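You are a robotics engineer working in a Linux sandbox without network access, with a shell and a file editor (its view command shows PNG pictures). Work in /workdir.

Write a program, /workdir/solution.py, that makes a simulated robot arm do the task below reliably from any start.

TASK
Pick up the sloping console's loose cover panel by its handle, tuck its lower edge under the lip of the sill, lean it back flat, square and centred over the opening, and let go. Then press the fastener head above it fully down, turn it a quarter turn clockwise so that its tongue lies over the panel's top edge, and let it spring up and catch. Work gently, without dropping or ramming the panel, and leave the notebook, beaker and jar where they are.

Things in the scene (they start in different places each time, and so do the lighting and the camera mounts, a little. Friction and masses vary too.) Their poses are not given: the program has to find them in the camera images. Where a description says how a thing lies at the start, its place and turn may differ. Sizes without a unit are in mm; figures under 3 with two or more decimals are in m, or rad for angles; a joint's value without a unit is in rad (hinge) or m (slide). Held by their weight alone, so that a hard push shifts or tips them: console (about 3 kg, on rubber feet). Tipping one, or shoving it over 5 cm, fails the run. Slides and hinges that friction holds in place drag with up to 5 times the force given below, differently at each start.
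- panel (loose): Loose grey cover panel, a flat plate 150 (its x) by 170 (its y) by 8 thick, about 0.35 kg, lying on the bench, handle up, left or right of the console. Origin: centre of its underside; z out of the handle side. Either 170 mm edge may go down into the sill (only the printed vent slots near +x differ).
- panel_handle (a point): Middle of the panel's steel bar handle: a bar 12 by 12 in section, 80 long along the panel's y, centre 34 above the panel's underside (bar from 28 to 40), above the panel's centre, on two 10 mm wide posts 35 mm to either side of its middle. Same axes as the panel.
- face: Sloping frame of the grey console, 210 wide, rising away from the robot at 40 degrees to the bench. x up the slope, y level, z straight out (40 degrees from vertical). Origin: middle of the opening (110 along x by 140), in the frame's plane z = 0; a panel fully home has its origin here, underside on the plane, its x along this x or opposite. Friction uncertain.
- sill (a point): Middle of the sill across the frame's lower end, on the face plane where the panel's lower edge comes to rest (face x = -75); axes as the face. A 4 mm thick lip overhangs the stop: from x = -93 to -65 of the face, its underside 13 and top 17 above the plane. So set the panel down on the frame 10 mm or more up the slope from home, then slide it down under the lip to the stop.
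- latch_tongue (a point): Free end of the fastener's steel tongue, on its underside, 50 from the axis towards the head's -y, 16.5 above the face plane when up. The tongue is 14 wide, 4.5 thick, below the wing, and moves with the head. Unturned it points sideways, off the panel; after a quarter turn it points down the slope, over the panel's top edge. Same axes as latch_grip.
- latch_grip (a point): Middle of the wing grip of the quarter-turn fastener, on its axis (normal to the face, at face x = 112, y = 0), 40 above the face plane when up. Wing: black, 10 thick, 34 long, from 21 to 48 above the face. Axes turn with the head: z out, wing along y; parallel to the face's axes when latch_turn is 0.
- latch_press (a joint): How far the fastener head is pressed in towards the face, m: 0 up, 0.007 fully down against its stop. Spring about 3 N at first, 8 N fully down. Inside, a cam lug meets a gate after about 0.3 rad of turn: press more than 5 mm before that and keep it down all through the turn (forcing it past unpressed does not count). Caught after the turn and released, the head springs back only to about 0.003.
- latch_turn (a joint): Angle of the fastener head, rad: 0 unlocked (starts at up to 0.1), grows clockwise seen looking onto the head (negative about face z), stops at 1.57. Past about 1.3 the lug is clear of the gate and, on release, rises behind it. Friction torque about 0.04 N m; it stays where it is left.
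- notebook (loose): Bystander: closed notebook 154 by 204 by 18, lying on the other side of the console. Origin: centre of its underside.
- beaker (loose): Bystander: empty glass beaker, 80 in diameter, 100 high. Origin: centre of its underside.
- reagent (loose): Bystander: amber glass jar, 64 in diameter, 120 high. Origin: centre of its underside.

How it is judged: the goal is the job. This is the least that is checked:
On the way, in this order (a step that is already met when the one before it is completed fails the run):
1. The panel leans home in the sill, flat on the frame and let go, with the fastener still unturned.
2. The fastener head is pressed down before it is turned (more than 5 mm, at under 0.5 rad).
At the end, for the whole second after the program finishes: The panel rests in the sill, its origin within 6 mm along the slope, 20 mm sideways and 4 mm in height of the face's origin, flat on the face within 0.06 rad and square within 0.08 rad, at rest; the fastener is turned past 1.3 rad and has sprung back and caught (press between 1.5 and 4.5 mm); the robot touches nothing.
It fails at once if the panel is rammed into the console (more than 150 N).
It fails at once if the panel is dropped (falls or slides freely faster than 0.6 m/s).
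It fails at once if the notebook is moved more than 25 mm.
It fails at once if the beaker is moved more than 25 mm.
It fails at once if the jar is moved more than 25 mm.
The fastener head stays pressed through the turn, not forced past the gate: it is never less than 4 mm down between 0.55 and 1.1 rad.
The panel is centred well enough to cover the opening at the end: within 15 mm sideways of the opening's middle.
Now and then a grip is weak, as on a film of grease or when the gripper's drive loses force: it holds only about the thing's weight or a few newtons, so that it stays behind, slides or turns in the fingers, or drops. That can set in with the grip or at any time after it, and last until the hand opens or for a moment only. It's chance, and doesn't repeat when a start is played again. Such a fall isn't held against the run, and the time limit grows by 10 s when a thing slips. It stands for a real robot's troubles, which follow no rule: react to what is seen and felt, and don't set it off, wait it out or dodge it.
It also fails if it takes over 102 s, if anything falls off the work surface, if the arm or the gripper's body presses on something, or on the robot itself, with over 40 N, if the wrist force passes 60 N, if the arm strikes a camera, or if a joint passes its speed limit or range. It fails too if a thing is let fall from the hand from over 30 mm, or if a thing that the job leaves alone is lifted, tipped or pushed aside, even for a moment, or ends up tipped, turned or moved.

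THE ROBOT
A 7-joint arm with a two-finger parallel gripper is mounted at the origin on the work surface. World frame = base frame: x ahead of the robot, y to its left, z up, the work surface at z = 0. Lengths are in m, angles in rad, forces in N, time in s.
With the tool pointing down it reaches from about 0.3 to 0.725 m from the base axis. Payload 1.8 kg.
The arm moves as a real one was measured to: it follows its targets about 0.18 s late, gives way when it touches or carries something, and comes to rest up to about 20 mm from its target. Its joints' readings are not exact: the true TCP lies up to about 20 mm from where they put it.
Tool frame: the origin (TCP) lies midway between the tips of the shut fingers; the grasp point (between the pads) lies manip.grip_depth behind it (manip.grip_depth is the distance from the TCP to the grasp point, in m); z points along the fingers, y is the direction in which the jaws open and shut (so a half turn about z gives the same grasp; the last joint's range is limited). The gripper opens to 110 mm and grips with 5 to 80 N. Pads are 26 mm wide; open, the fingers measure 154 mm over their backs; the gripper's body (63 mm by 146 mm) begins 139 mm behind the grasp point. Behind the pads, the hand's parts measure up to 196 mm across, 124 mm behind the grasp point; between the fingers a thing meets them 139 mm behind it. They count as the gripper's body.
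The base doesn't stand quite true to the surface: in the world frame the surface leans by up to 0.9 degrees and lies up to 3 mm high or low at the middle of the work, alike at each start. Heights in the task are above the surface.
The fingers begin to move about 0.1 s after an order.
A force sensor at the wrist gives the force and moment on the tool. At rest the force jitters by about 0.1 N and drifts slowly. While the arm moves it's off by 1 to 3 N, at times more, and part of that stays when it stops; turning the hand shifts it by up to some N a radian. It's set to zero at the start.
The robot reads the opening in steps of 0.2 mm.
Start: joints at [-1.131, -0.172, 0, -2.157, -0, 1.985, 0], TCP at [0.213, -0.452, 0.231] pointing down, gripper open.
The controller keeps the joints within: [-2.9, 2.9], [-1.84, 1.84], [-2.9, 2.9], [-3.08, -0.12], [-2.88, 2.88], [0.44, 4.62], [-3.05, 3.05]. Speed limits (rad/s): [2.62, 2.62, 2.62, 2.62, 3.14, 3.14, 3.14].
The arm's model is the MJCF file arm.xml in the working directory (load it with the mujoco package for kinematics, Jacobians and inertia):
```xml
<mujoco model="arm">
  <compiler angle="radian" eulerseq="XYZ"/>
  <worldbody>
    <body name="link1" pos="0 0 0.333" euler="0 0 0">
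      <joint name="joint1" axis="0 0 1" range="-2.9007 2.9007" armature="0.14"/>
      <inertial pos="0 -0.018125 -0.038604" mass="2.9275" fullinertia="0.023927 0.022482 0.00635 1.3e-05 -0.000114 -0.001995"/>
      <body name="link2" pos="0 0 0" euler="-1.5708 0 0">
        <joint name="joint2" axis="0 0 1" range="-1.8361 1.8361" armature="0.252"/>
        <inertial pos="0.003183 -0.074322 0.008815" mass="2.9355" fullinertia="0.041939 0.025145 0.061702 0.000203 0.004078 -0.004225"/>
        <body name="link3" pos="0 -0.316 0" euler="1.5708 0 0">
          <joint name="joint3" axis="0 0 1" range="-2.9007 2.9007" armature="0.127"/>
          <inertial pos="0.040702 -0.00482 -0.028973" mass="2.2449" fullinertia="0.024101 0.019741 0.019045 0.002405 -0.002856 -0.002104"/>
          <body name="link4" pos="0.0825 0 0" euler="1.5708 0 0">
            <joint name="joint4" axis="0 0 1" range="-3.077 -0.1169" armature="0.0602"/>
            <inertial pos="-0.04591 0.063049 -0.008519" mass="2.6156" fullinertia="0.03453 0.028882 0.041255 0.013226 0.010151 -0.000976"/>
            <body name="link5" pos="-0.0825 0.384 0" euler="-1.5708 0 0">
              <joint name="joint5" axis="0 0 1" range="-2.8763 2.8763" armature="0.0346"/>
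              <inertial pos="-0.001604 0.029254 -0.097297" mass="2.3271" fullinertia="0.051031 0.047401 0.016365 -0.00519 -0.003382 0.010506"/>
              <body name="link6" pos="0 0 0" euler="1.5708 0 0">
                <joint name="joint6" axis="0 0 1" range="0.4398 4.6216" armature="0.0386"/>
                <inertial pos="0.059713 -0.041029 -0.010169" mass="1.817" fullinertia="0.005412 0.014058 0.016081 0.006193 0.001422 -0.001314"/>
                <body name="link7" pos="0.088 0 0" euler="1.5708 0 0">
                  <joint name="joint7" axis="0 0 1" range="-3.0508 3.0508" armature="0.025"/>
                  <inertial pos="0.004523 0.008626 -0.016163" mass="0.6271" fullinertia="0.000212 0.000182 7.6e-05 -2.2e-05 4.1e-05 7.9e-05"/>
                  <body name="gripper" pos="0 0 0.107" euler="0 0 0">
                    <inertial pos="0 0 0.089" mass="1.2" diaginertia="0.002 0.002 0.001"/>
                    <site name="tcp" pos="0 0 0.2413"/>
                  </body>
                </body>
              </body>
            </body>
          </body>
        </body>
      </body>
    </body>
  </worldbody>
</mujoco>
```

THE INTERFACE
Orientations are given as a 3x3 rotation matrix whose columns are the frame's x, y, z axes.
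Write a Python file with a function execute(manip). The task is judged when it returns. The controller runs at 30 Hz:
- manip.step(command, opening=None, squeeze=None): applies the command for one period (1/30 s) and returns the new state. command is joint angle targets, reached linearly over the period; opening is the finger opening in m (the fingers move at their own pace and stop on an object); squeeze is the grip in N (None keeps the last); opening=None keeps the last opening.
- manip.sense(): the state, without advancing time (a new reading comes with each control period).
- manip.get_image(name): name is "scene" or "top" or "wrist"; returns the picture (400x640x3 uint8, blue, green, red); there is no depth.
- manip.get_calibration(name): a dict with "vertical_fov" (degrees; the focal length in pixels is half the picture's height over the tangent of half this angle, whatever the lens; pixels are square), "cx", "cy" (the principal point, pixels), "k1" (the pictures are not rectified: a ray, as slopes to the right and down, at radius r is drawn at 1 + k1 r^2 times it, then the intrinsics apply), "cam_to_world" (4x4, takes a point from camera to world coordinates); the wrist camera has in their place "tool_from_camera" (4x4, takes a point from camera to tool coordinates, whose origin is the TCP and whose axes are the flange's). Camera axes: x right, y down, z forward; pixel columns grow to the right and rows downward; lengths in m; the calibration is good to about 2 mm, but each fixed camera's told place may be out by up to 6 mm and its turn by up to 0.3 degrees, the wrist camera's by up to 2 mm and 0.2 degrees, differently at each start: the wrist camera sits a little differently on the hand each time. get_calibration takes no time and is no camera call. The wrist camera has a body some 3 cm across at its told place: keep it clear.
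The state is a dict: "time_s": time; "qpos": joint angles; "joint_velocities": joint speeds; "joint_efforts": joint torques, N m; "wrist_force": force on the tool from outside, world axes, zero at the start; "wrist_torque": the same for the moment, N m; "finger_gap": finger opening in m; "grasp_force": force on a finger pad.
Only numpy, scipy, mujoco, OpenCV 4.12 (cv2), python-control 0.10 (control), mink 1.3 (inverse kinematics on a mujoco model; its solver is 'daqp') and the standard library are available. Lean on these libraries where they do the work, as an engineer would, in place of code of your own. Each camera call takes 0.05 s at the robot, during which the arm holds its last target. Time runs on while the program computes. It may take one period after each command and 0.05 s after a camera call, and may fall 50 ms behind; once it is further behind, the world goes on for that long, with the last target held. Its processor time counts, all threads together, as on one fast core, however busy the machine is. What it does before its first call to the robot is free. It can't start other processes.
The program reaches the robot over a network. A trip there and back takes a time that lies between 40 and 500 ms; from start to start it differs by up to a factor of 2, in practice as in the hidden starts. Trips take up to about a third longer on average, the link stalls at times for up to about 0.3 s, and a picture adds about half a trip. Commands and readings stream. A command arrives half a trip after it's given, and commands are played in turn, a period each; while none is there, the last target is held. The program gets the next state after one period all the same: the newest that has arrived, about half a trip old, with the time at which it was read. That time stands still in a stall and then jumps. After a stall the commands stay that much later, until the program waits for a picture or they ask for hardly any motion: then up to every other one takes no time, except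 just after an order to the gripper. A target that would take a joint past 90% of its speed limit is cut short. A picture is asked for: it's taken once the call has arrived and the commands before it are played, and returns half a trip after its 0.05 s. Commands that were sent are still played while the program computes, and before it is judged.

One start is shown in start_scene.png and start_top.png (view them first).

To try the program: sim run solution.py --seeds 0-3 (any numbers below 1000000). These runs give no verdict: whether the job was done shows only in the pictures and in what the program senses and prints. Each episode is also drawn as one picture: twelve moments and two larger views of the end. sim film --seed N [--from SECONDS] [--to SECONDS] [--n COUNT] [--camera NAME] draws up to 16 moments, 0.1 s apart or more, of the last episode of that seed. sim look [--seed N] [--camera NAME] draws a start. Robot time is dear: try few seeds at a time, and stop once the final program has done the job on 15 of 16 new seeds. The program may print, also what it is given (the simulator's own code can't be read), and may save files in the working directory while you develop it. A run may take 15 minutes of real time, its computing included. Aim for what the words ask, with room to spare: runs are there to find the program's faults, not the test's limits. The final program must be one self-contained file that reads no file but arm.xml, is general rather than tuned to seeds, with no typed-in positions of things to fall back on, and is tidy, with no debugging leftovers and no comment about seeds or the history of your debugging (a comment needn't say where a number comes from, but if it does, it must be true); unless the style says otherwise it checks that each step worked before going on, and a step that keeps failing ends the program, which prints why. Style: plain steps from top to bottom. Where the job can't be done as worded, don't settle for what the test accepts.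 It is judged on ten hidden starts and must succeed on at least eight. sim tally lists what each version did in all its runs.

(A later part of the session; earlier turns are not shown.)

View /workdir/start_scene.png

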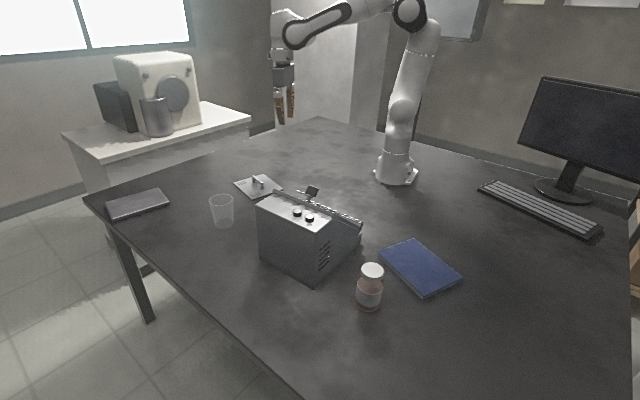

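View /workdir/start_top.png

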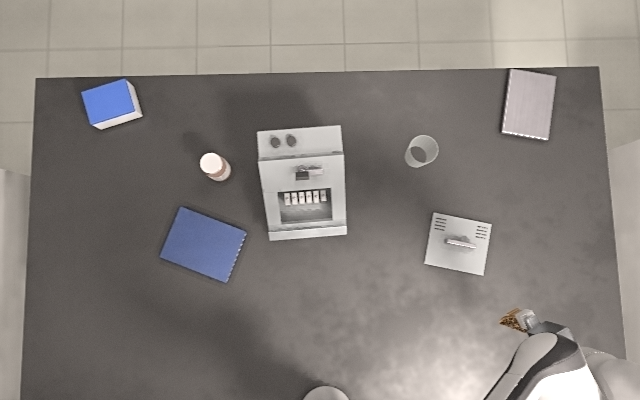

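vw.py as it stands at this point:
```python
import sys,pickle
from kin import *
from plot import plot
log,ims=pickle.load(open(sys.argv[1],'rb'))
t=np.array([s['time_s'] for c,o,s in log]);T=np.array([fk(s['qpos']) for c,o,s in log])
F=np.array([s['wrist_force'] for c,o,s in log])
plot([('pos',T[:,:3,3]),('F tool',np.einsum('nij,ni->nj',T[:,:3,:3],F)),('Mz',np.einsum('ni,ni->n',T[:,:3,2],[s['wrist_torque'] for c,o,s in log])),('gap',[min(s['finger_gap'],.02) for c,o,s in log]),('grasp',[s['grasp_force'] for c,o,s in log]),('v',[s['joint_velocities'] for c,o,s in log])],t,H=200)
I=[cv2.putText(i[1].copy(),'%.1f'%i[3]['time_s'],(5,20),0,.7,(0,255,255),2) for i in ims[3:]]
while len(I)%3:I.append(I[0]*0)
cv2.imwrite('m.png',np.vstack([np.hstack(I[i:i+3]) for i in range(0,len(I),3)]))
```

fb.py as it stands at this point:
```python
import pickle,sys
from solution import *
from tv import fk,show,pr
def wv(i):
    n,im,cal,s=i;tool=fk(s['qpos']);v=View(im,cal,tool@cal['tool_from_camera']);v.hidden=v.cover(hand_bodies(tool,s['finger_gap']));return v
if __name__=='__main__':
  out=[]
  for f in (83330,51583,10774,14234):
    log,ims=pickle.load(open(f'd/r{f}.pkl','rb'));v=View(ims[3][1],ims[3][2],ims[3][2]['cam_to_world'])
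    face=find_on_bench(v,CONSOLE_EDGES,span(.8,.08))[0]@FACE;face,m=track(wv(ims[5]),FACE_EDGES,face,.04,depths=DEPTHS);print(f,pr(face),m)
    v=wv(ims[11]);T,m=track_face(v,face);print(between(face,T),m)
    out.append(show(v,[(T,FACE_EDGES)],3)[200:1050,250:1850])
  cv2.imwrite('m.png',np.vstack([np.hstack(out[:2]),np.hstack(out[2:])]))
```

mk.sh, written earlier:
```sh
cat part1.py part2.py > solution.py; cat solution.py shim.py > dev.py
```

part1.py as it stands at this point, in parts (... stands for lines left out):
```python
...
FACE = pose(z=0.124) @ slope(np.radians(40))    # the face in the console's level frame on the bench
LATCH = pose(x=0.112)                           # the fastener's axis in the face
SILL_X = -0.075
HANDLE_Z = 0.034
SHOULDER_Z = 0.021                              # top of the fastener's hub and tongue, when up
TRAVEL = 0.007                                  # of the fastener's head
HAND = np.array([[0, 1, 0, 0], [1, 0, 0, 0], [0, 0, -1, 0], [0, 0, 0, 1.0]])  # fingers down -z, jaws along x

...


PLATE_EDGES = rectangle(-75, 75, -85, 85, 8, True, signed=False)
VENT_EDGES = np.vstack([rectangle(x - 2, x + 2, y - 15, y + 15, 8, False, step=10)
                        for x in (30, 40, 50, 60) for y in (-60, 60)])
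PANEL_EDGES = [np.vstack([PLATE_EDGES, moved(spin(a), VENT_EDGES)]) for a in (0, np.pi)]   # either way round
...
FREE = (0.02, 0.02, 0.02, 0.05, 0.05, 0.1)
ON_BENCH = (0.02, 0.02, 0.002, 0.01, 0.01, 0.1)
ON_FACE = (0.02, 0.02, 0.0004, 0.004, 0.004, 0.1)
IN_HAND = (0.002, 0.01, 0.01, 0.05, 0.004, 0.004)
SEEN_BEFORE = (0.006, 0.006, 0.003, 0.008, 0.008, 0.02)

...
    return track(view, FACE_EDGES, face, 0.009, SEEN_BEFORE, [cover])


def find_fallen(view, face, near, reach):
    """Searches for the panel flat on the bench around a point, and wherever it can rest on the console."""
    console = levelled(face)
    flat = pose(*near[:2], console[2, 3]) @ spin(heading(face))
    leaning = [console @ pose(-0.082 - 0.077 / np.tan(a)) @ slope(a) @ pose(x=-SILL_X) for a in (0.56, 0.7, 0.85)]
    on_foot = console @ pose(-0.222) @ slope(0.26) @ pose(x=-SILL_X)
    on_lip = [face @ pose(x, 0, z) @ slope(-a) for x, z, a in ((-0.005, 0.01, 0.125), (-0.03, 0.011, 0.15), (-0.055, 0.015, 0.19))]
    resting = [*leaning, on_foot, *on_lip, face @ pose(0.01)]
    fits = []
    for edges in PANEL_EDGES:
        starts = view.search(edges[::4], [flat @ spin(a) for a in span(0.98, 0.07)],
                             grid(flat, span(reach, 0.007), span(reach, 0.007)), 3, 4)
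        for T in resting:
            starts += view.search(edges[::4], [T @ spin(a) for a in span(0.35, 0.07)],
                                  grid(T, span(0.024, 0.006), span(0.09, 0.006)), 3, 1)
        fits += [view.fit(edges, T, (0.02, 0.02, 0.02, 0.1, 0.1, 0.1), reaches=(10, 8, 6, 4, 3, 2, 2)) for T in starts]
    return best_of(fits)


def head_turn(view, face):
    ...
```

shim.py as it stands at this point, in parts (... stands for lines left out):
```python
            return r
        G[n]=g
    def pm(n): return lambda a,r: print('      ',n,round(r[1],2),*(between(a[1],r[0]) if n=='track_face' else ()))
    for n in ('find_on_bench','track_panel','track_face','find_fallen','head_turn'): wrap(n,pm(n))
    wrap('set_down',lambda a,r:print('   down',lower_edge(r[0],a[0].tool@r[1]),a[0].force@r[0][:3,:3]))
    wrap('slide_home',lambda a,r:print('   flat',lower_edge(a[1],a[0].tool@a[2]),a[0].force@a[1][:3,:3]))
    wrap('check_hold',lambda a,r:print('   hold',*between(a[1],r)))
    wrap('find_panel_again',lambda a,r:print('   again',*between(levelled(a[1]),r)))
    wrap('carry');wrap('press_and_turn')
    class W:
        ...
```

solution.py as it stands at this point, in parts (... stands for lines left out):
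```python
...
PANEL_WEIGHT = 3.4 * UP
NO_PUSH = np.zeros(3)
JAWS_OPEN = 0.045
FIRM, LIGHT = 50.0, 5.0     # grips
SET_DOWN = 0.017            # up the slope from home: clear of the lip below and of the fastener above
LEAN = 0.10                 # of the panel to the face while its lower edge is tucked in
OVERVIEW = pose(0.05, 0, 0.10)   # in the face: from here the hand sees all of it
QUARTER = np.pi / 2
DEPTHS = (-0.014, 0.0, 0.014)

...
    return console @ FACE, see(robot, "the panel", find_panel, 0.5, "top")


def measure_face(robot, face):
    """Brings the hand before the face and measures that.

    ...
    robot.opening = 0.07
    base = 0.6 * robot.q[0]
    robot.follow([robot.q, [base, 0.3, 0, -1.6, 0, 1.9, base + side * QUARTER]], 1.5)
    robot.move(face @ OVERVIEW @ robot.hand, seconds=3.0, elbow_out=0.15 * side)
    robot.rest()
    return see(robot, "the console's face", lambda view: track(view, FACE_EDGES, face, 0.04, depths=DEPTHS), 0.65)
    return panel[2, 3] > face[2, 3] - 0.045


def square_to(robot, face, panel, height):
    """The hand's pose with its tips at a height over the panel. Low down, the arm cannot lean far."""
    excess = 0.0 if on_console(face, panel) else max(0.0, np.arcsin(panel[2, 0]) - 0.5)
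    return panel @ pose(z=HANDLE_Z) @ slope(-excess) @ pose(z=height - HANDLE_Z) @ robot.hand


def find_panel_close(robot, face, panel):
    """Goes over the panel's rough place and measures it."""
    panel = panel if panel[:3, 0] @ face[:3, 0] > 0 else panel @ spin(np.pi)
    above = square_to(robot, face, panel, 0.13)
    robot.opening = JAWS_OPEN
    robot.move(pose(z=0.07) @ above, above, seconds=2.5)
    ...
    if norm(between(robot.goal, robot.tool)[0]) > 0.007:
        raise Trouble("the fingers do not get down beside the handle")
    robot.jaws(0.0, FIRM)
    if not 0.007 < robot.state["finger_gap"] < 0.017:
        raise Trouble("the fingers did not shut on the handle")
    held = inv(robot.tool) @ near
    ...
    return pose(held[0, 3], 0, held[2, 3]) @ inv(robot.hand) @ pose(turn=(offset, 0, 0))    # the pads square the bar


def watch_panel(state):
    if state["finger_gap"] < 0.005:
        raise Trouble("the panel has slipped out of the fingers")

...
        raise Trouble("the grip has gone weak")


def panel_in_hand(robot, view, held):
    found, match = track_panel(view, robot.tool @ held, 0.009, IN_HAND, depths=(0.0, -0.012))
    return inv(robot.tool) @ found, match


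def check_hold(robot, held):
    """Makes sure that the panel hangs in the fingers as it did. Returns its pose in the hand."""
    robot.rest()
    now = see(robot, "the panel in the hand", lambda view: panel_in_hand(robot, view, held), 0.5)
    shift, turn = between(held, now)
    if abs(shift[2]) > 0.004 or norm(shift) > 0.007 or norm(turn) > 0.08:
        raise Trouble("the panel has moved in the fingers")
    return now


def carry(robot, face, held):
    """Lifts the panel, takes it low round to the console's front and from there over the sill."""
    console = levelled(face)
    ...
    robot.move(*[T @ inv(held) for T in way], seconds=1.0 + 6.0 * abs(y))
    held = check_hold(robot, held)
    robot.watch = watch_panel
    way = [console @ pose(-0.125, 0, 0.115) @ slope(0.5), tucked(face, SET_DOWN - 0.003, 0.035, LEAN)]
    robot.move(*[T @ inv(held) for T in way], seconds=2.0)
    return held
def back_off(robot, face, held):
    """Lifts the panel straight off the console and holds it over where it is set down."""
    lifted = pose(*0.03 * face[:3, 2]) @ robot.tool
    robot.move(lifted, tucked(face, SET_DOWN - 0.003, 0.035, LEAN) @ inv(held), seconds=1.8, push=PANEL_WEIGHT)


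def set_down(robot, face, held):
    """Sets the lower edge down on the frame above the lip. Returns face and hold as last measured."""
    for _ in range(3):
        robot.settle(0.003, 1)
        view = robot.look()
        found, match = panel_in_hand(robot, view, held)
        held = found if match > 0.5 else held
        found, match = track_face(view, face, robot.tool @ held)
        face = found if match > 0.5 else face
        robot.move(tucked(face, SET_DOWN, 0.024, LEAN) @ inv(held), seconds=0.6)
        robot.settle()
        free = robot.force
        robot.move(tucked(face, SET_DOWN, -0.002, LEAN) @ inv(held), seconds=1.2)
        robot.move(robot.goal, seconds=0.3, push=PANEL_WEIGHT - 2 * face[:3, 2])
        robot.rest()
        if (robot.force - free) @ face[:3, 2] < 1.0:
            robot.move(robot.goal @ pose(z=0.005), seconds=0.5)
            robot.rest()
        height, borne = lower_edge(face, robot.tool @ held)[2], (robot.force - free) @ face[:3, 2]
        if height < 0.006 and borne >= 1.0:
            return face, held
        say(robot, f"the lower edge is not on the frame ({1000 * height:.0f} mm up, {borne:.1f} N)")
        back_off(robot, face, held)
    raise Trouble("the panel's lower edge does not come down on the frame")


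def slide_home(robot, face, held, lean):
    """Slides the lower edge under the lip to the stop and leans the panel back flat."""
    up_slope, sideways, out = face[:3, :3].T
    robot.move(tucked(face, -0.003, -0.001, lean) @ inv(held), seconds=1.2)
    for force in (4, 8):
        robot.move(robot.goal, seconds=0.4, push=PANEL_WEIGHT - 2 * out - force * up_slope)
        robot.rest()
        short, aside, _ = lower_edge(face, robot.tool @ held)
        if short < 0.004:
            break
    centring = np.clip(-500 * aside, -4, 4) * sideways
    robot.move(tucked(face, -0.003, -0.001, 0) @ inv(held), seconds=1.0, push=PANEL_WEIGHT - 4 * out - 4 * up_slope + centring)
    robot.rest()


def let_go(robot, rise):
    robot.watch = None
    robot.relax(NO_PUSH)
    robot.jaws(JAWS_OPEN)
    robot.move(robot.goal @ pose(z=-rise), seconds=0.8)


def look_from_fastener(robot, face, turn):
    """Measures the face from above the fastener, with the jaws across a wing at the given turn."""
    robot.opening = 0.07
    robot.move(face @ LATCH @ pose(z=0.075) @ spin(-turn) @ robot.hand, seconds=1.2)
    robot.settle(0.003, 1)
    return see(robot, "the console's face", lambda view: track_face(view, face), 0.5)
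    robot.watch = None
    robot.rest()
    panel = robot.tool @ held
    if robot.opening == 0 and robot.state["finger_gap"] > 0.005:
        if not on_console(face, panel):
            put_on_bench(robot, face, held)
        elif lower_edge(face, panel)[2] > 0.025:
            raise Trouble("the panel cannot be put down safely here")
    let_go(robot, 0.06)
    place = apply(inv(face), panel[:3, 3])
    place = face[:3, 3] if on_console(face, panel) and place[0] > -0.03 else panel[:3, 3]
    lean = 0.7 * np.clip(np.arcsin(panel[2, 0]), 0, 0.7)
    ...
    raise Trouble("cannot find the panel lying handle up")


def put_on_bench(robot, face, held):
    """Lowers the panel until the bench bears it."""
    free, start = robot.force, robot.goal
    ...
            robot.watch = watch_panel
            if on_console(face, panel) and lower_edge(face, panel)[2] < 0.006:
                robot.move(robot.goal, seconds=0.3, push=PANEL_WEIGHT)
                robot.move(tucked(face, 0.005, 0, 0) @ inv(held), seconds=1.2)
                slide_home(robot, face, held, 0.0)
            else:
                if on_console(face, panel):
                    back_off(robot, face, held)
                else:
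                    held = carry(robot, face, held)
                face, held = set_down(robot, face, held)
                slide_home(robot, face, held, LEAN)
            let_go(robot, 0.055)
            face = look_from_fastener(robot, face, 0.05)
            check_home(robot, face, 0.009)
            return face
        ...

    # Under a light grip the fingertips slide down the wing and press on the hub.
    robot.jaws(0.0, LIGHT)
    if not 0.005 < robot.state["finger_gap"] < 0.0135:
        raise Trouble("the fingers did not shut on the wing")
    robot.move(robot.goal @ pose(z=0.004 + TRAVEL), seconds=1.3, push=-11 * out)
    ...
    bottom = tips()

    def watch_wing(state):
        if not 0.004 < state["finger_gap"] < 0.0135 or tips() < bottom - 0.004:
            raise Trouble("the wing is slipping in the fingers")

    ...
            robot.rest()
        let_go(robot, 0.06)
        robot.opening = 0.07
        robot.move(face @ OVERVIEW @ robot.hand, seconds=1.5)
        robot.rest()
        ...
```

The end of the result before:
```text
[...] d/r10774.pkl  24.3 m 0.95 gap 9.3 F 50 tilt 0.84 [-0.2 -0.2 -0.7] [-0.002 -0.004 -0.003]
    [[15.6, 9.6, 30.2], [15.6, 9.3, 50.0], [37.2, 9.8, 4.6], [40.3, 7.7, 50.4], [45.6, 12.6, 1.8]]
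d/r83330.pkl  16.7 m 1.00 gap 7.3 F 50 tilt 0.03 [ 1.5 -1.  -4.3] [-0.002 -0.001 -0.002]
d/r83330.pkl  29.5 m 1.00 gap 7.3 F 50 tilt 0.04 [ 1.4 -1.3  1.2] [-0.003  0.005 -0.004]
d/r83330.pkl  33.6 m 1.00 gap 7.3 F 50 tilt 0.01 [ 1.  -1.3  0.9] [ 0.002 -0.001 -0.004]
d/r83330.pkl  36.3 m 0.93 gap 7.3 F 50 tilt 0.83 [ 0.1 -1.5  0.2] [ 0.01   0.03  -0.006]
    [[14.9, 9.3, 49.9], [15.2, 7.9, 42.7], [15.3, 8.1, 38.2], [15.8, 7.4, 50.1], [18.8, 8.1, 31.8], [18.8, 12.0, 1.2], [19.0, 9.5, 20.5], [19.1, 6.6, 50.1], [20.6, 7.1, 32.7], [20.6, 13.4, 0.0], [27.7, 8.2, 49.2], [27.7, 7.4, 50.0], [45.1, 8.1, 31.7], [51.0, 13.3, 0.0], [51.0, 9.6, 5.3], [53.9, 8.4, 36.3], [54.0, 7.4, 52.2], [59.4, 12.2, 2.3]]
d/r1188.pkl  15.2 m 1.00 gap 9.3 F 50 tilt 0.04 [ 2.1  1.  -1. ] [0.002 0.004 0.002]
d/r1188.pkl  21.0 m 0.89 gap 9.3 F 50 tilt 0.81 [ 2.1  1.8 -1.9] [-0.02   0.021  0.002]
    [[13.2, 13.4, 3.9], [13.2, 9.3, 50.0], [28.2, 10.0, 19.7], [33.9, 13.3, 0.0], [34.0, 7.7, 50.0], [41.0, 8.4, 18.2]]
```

```bash
cd /workdir; python3 vw.py d/r65309.pkl; sim film --seed 7 --from 24.2 --to 36 --n 16
```

View /workdir/m.png

```text
picture: /workdir/pics/part_0_7.png
```

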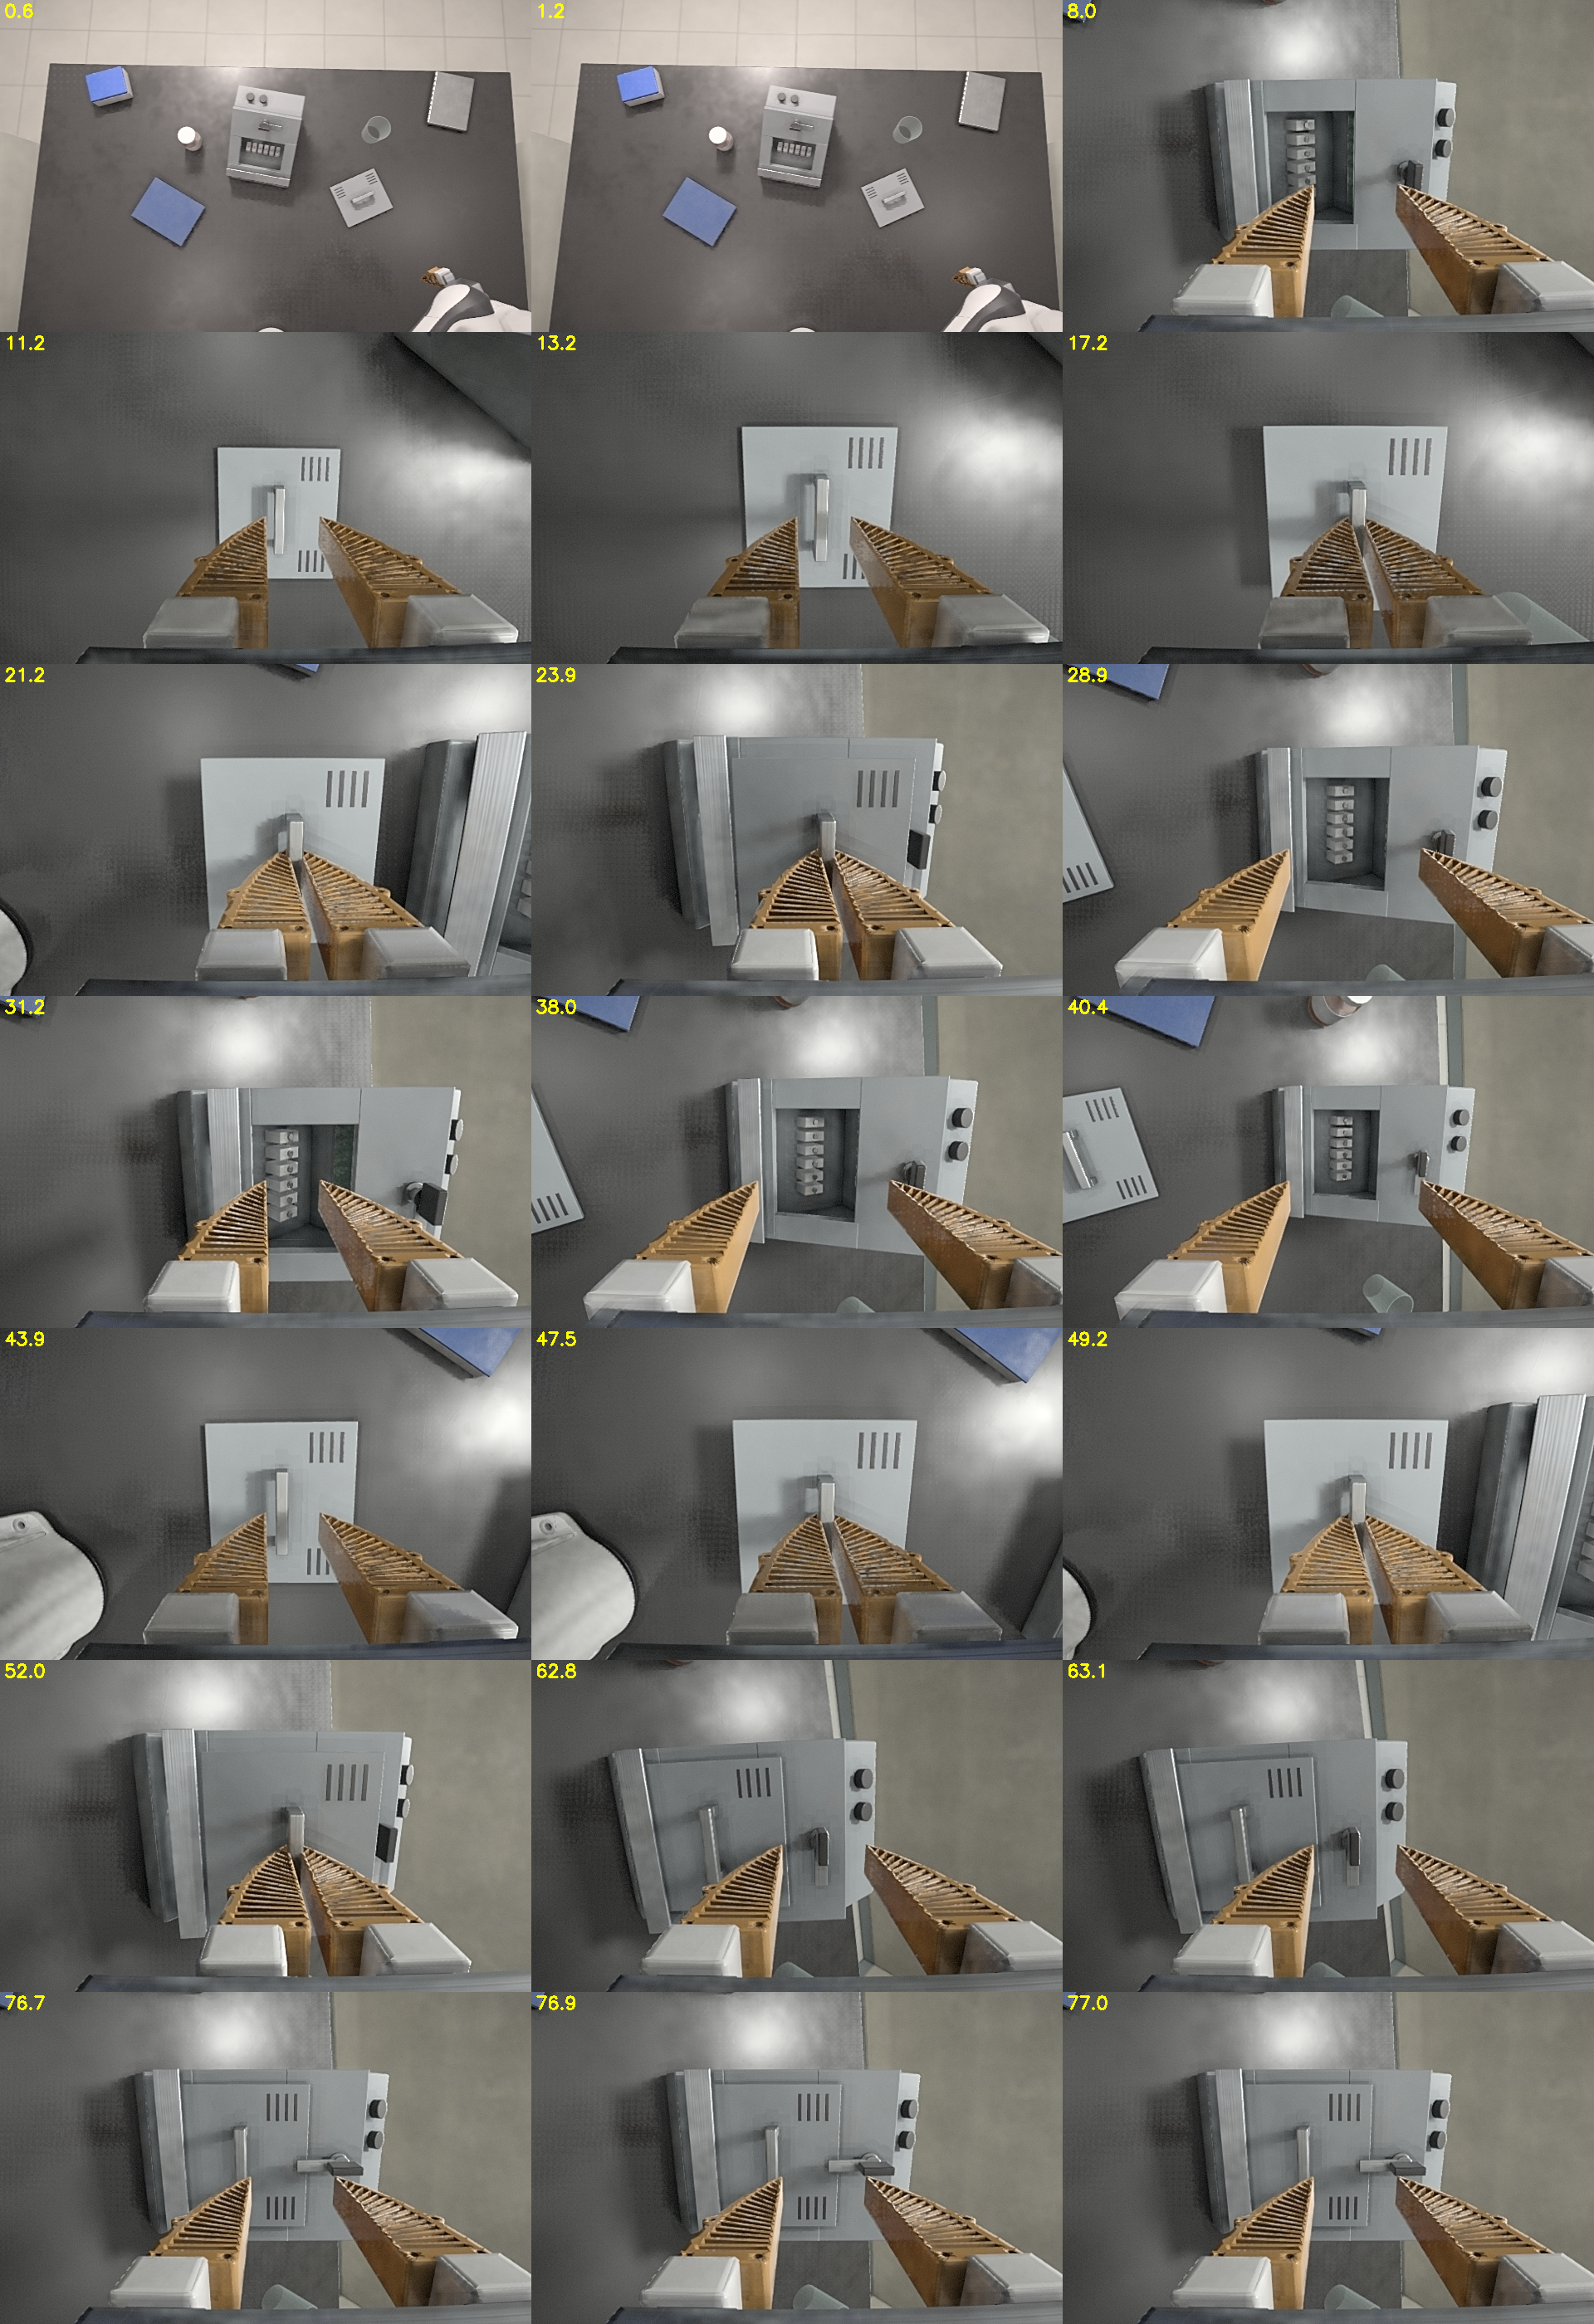

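```bash
cd /workdir; python3 - <<'E'
def rep(a,b):
    global s
    assert a in s,a
    s=s.replace(a,b)
def sub(a,b,new):
    global s
    i=s.index(a);j=s.index(b,i) if b else len(s);s=s[:i]+new+s[j:]
s=open('part1.py').read()
rep("y + 15, 8, False, step=10)","y + 15, 8, False, step=5)")
rep("IN_HAND = (0.002, 0.01, 0.01, 0.05, 0.004, 0.004)","IN_HAND = (0.0005, 0.005, 0.001, 0.03, 0.1, 0.004)     # about the handle's bar")
rep("HANDLE_Z = 0.034\n","HANDLE_Z = 0.034\nBAR = pose(z=HANDLE_Z)                          # the handle's bar in the panel\n")
rep("edges[::4]","edges[::3]")
rep("def find_fallen(",'''def track_held(view, guess):
    """Measures the panel in the fingers, where it can slide, and roll about its bar."""
    starts = [guess @ BAR @ pose(z=z) @ slope(roll) for z in (0, -0.006, -0.012) for roll in (0, -0.1, -0.2)]
    fits = []
    for edges in PANEL_EDGES:
        edges = moved(inv(BAR), edges)
        fits += [view.fit(edges, T, IN_HAND) for T in view.search(edges, starts, grid(guess, [0.0], span(0.006, 0.002)), 1, 5)]
    bar, match = best_of(fits)
    return bar @ inv(BAR), match


def find_fallen(''')
open('part1.py','w').write(s)
s=open('part2.py').read()
rep("OVERVIEW = pose(0.05, 0, 0.10)   # in the face: from here the hand sees all of it\n","")
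s=s.replace("face @ OVERVIEW @ robot.hand","overview(robot, face)")
rep("def measure_face(",'''def overview(robot, face):
    """The hand's pose from which its camera sees all of the face past the fingers."""
    return face @ pose(0.06, 0, 0.10) @ robot.hand @ pose(x=-0.02)


def measure_face(''')
rep("return panel @ pose(z=HANDLE_Z) @ slope(-excess)","return panel @ BAR @ slope(-excess)")
sub('    if not 0.007 < robot.state["finger_gap"] < 0.017',"def watch_panel",'''    if not EMPTY < robot.state["finger_gap"] < 0.017:
        raise Trouble("the fingers did not shut on the handle")
    held = squared(robot, inv(robot.tool) @ near)
    held[1, 3] = 0
    return held


def squared(robot, held):
    """The same hold with the bar flat against the pads."""
    bar = robot.hand @ held @ BAR
    return inv(robot.hand) @ pose(*bar[:3, 3], (np.arcsin(bar[2, 1]), 0, 0)) @ inv(BAR)


''')
rep('state["finger_gap"] < 0.005:','state["finger_gap"] < EMPTY:')
rep('robot.state["finger_gap"] > 0.005','robot.state["finger_gap"] > EMPTY')
rep('not 0.005 < robot.state["finger_gap"]','not EMPTY < robot.state["finger_gap"]')
rep('not 0.004 < state["finger_gap"]','not EMPTY < state["finger_gap"]')
rep("FIRM, LIGHT","EMPTY = 0.003               # a finger gap below this has nothing in it\nFIRM, LIGHT")
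sub("def panel_in_hand(","def check_hold","")
rep('''    now = see(robot, "the panel in the hand", lambda view: panel_in_hand(robot, view, held), 0.5)
    shift, turn = between(held, now)
    if abs(shift[2]) > 0.004 or norm(shift) > 0.007 or norm(turn) > 0.08:''','''    panel = see(robot, "the panel in the hand", lambda view: track_held(view, robot.tool @ held), 0.65)
    now = inv(robot.tool) @ panel
    shift, turn = between(held @ BAR, now @ BAR)
    if shift[2] < -0.004 or norm(shift) > 0.007 or norm(turn) > 0.1:''')
rep("def carry(",'''def hover(face):
    """Where the panel is looked at before it is set down; its lower edge shows against the lip there."""
    return tucked(face, 0.004, 0.035, LEAN)


def carry(''')
s=s.replace("tucked(face, SET_DOWN - 0.003, 0.035, LEAN)","hover(face)")
sub("def set_down(","def let_go",'''def set_down(robot, face, held):
    """Sets the lower edge down on the frame above the lip. Returns face and hold as last measured."""
    # An edge that lands too high is on the lip, unless it does so again: then the panel has slid in the fingers.
    for highest in (0.006, 0.012, 0.012):
        robot.settle(0.003, 1)
        view = robot.look()
        panel, match = track_held(view, robot.tool @ squared(robot, held))
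        if match > 0.65:
            held = inv(robot.tool) @ panel
        found, match = track_face(view, face, robot.tool @ held)
        if match > 0.5:
            face = found
        out = face[:3, 2]
        roll = between(squared(robot, held), held)[1][1]
        lean = np.clip(0.25 - roll, 0.0, LEAN)
        robot.move(tucked(face, SET_DOWN, 0.024, lean) @ inv(held), seconds=0.7)
        robot.settle()
        free = robot.force
        for depth, seconds in ((0.003, 1.2), (0.008, 0.5), (0.014, 0.5), (0.02, 0.5)):
            robot.move(tucked(face, SET_DOWN, -depth, lean) @ inv(held), seconds=seconds, push=PANEL_WEIGHT - 1.0 * out)
            robot.rest()
            borne = (robot.force - free) @ out
            if borne > 1.5:
                break
        height = lower_edge(face, robot.tool @ held)[2]
        if height < highest and borne > 1.5:
            return face, held
        say(robot, f"the lower edge is not on the frame ({1000 * height:.0f} mm up, {borne:.1f} N)")
        back_off(robot, face, held)
    raise Trouble("the panel's lower edge does not come down on the frame")


def slide_home(robot, face, held):
    """Slides the lower edge from where it stands to the stop under the lip, and leans the panel back flat."""
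    up_slope, sideways, out = face[:3, :3].T
    panel = robot.tool @ held
    height, lean = lower_edge(face, panel)[2], -between(face, panel)[1][1]
    robot.move(tucked(face, -0.003, height - 0.001, lean) @ inv(held), seconds=1.2)
    robot.move(robot.goal, seconds=0.4, push=PANEL_WEIGHT - 2 * out - 4 * up_slope)
    robot.rest()
    held = squared(robot, held)
    for force in (4, 8):
        centring = np.clip(-500 * lower_edge(face, robot.tool @ held)[1], -4, 4) * sideways
        push = PANEL_WEIGHT - force * (out + up_slope) + centring
        robot.move(tucked(face, -0.003, -0.001, 0) @ inv(held), seconds=1.0, push=push)
        robot.rest()
        if lower_edge(face, robot.tool @ held)[0] < 0.004:
            return
    say(robot, "the stop is not felt where it should be")


''')
sub("                slide_home(robot, face, held, 0.0)","            let_go(robot, 0.055)",'''            else:
                if on_console(face, panel):
                    back_off(robot, face, held)
                else:
                    held = carry(robot, face, held)
                face, held = set_down(robot, face, held)
            slide_home(robot, face, held)
''')
rep("tucked(face, 0.005, 0, 0) @ inv(held), seconds=1.2)\n","tucked(face, 0.005, 0, 0) @ inv(held), seconds=1.2)\n                robot.rest()\n")
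sub("    place = apply(inv(face), panel[:3, 3])","def put_on_bench",'''    console = levelled(face)
    robot.opening = 0.11
    if panel[2, 0] > 0.1:       # it was tilted, so it has stayed on the console or slid off its front
        vantage, near = console @ pose(-0.11, 0, 0.07) @ slope(0.25), apply(console, (-0.27, 0, 0))
    else:
        vantage, near = pose(*panel[:2, 3], console[2, 3]) @ spin(heading(face)), panel[:3, 3]
    for height, reach in ((0.17, 0.13), (0.25, 0.22)):
        robot.move(vantage @ pose(z=height) @ robot.hand, seconds=1.3)
        robot.rest()
        panel, match = find_fallen(robot.look(), face, near, reach)
        if match > 0.7:
            return facing(face, panel)
    raise Trouble("cannot find the panel lying handle up")


''')
rep("    panel = panel if panel[:3, 0] @ face[:3, 0] > 0 else panel @ spin(np.pi)\n","    panel = facing(face, panel)\n")
rep("def square_to(",'''def facing(face, panel):
    """The panel's frame, turned half round if need be so that its x points the way of the face's."""
    return panel if panel[:3, 0] @ face[:3, 0] > 0 else panel @ spin(np.pi)


def square_to(''')
open('part2.py','w').write(s)
s=open('shim.py').read()
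rep("'head_turn'):","'head_turn','track_held'):")
rep("lower_edge(r[0],a[0].tool@r[1]),a[0].force@r[0][:3,:3]))","lower_edge(r[0],a[0].tool@r[1]),a[0].force@r[0][:3,:3],'hold',*between(a[2]@BAR,r[1]@BAR),a[0].state['finger_gap']))")
rep("lower_edge(a[1],a[0].tool@a[2])","lower_edge(a[1],a[0].tool@squared(a[0],a[2]))")
rep("*between(a[1],r)))\n    wrap('find","*between(a[1]@BAR,r@BAR),a[0].state['finger_gap']))\n    wrap('find")
open('shim.py','w').write(s)
E
sh mk.sh; cat > ih3.py <<'E'
from fb import *
import glob,time
for f in sys.argv[1:] or glob.glob('d/r*.pkl'):
    log,ims=pickle.load(open(f,'rb'));held=None
    for i in ims:
        if i[0]!='wrist' or not .003<i[3]['finger_gap']<.014: continue
        tool=fk(i[3]['qpos']);v=wv(i)
        class R: hand=HAND if i[3]['qpos'][2]>0 else spin(np.pi)@HAND
        nom=inv(pose(z=.016)@R.hand);lev=np.arccos(-tool[2,2])<.2
        t=time.process_time();h,m=track_held(v,tool@(nom if lev else squared(R,held)));h=inv(tool)@h
        if lev: held=h
        sh,tu=between(nom@BAR,h@BAR);print(f,'%5.1f m %.2f gap %.1f %s'%(i[3]['time_s'],m,i[3]['finger_gap']*1000,'level' if lev else 'HOVER'),(sh*1000).round(1),tu.round(3),round(time.process_time()-t,2))
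log,ims=pickle.load(open('d/r65309.pkl','rb'));v=View(ims[3][1],ims[3][2],ims[3][2]['cam_to_world'])
face=find_on_bench(v,CONSOLE_EDGES,span(.8,.08))[0]@FACE;face,m=track(wv(ims[5]),FACE_EDGES,face,.04,depths=DEPTHS)
for k in (5,11,12,13,14,-1,-4):
    t=time.process_time();T,m=find_fallen(wv(ims[k]),face,apply(levelled(face),(-.27,0,0)),.13);print(k,m,between(levelled(face),T),time.process_time()-t)
E
python3 ih3.py
```

```text
d/r65309.pkl  17.2 m 1.00 gap 9.3 level [-0.2  0.9  0.6] [-0.     0.015  0.002] 0.39
d/r65309.pkl  21.2 m 1.00 gap 9.3 level [-0.3  0.9  0.6] [-0.001  0.013  0.001] 0.12
d/r65309.pkl  23.9 m 0.84 gap 9.3 HOVER [-0.8  1.1  0.6] [-0.009  0.008  0.002] 0.12
d/r65309.pkl  47.5 m 1.00 gap 9.3 level [-0.1  2.7 -0.3] [-0.001  0.005  0.002] 0.13
d/r65309.pkl  49.2 m 1.00 gap 9.3 level [-0.2  2.8 -0.2] [-0.001  0.004  0.001] 0.11
d/r65309.pkl  52.0 m 0.84 gap 9.3 HOVER [-0.7  2.8 -0.5] [-0.003  0.001  0.003] 0.12
d/r14234.pkl  17.4 m 0.98 gap 9.3 level [0.3 1.8 0.1] [-0.004 -0.005  0.002] 0.17
d/r14234.pkl  21.2 m 1.00 gap 9.3 level [0.2 1.7 0.7] [-0.002 -0.01   0.002] 0.18
d/r14234.pkl  24.0 m 0.94 gap 9.3 HOVER [-0.   1.6  0.7] [ 0.004 -0.014 -0.001] 0.15
d/r65101.pkl  16.5 m 1.00 gap 9.3 level [ 0.5 -1.3  0.6] [ 0.004 -0.015 -0.   ] 0.24
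d/r65101.pkl  20.4 m 0.99 gap 9.3 level [ 0.5 -1.2  0.7] [ 0.005 -0.013 -0.001] 0.21
d/r65101.pkl  32.4 m 1.00 gap 7.3 level [ 0.6 -0.6 -1.2] [-0.005 -0.004  0.   ] 0.17
d/r65101.pkl  34.1 m 1.00 gap 7.3 level [ 0.6 -0.6 -1.2] [-0.006 -0.003  0.   ] 0.17
d/r65101.pkl  36.9 m 0.73 gap 7.0 HOVER [  0.5  -1.4 -13. ] [ 0.001  0.213 -0.001] 0.15
d/r65101.pkl  43.8 m 0.86 gap 7.1 HOVER [ 0.7 -1.5 -2.3] [-0.02   0.208 -0.001] 0.16
d/r65101.pkl  51.8 m 0.83 gap 7.1 HOVER [ 0.6 -1.1 -0.5] [0.041 0.214 0.   ] 0.15
d/r50151.pkl  16.1 m 1.00 gap 9.3 level [0.6 2.  0.4] [-0.002 -0.011  0.001] 0.16
d/r50151.pkl  31.6 m 1.00 gap 7.3 level [0.5 1.8 0.1] [-0.004 -0.004  0.001] 0.14
d/r50151.pkl  35.5 m 1.00 gap 7.3 level [0.7 1.9 0.1] [-0.003 -0.001  0.   ] 0.14
d/r50151.pkl  38.2 m 0.87 gap 7.3 HOVER [ 0.7  2.4 -0.7] [-0.005  0.037 -0.002] 0.13
d/r50151.pkl  44.6 m 0.94 gap 7.3 HOVER [ 0.8  2.4 -1. ] [-0.016  0.105 -0.002] 0.13
d/r50151.pkl  51.5 m 0.92 gap 7.3 HOVER [ 0.8  2.3 -1. ] [-0.011  0.105 -0.002] 0.12
d/r51583.pkl  18.1 m 1.00 gap 9.3 level [0.2 0.1 0.3] [ 0.004 -0.001  0.002] 0.14
d/r51583.pkl  21.9 m 1.00 gap 9.3 level [ 0.3 -0.1  0.4] [0.005 0.    0.002] 0.15
d/r51583.pkl  24.7 m 0.90 gap 9.3 HOVER [ 0.1 -0.1  0.4] [0.003 0.006 0.004] 0.16
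d/r10774.pkl  17.4 m 1.00 gap 9.3 level [ 0.2 -0.4 -0.2] [ 0.003 -0.001 -0.001] 0.15
d/r10774.pkl  20.9 m 1.00 gap 9.3 level [ 0.2 -0.4 -0.3] [ 0.002 -0.004 -0.001] 0.17
d/r10774.pkl  24.3 m 0.95 gap 9.3 HOVER [ 0.1 -0.2 -0.4] [-0.003  0.001 -0.001] 0.24
d/r83330.pkl  16.7 m 1.00 gap 7.3 level [ 0.5 -1.3 -5.1] [ 0.01  -0.025 -0.002] 0.15
d/r83330.pkl  29.5 m 1.00 gap 7.3 level [ 0.6 -1.6  0.7] [ 0.007 -0.014 -0.004] 0.15
d/r83330.pkl  33.6 m 1.00 gap 7.3 level [ 0.4 -1.5  0.5] [ 0.011 -0.016 -0.004] 0.16
d/r83330.pkl  36.3 m 0.94 gap 7.3 HOVER [ 0.3 -1.4  0.6] [ 0.008  0.034 -0.004] 0.13
d/r1188.pkl  15.2 m 1.00 gap 9.3 level [ 1.1  1.  -0.3] [ 0.001 -0.018  0.003] 0.12
d/r1188.pkl  21.0 m 0.88 gap 9.3 HOVER [ 1.6  1.6 -1.2] [-0.016  0.01   0.003] 0.12
5 0.47182066069322476 (array([-0.0378,  0.0171,  0.1252]), array([-0.007 , -0.4896, -0.0023])) 1.3806286770000007
11 0.8735632183908046 (array([-0.351 ,  0.0088,  0.0042]), array([0.0647, 0.0457, 0.1494])) 1.349205726000001
12 0.5646356446277903 (array([-0.0342,  0.0218,  0.1096]), array([ 0.1116, -0.7124,  0.0447])) 1.3909375609999994
13 0.8888888888888888 (array([-0.3515,  0.0081,  0.0012]), array([0.0496, 0.0395, 0.1504])) 1.254511656
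14 0.9893617021276596 (array([-0.3511,  0.004 , -0.0099]), array([ 0.0085, -0.0082,  0.1663])) 1.339487587999999
-1 0.933106667387301 (array([0.0061, 0.0038, 0.1206]), array([-0.0171, -0.9146, -0.0017])) 1.444673409
-4 0.9425207882659026 (array([0.0018, 0.002 , 0.1264]), array([-0.0155, -0.8535, -0.0008])) 1.4491918440000013
```

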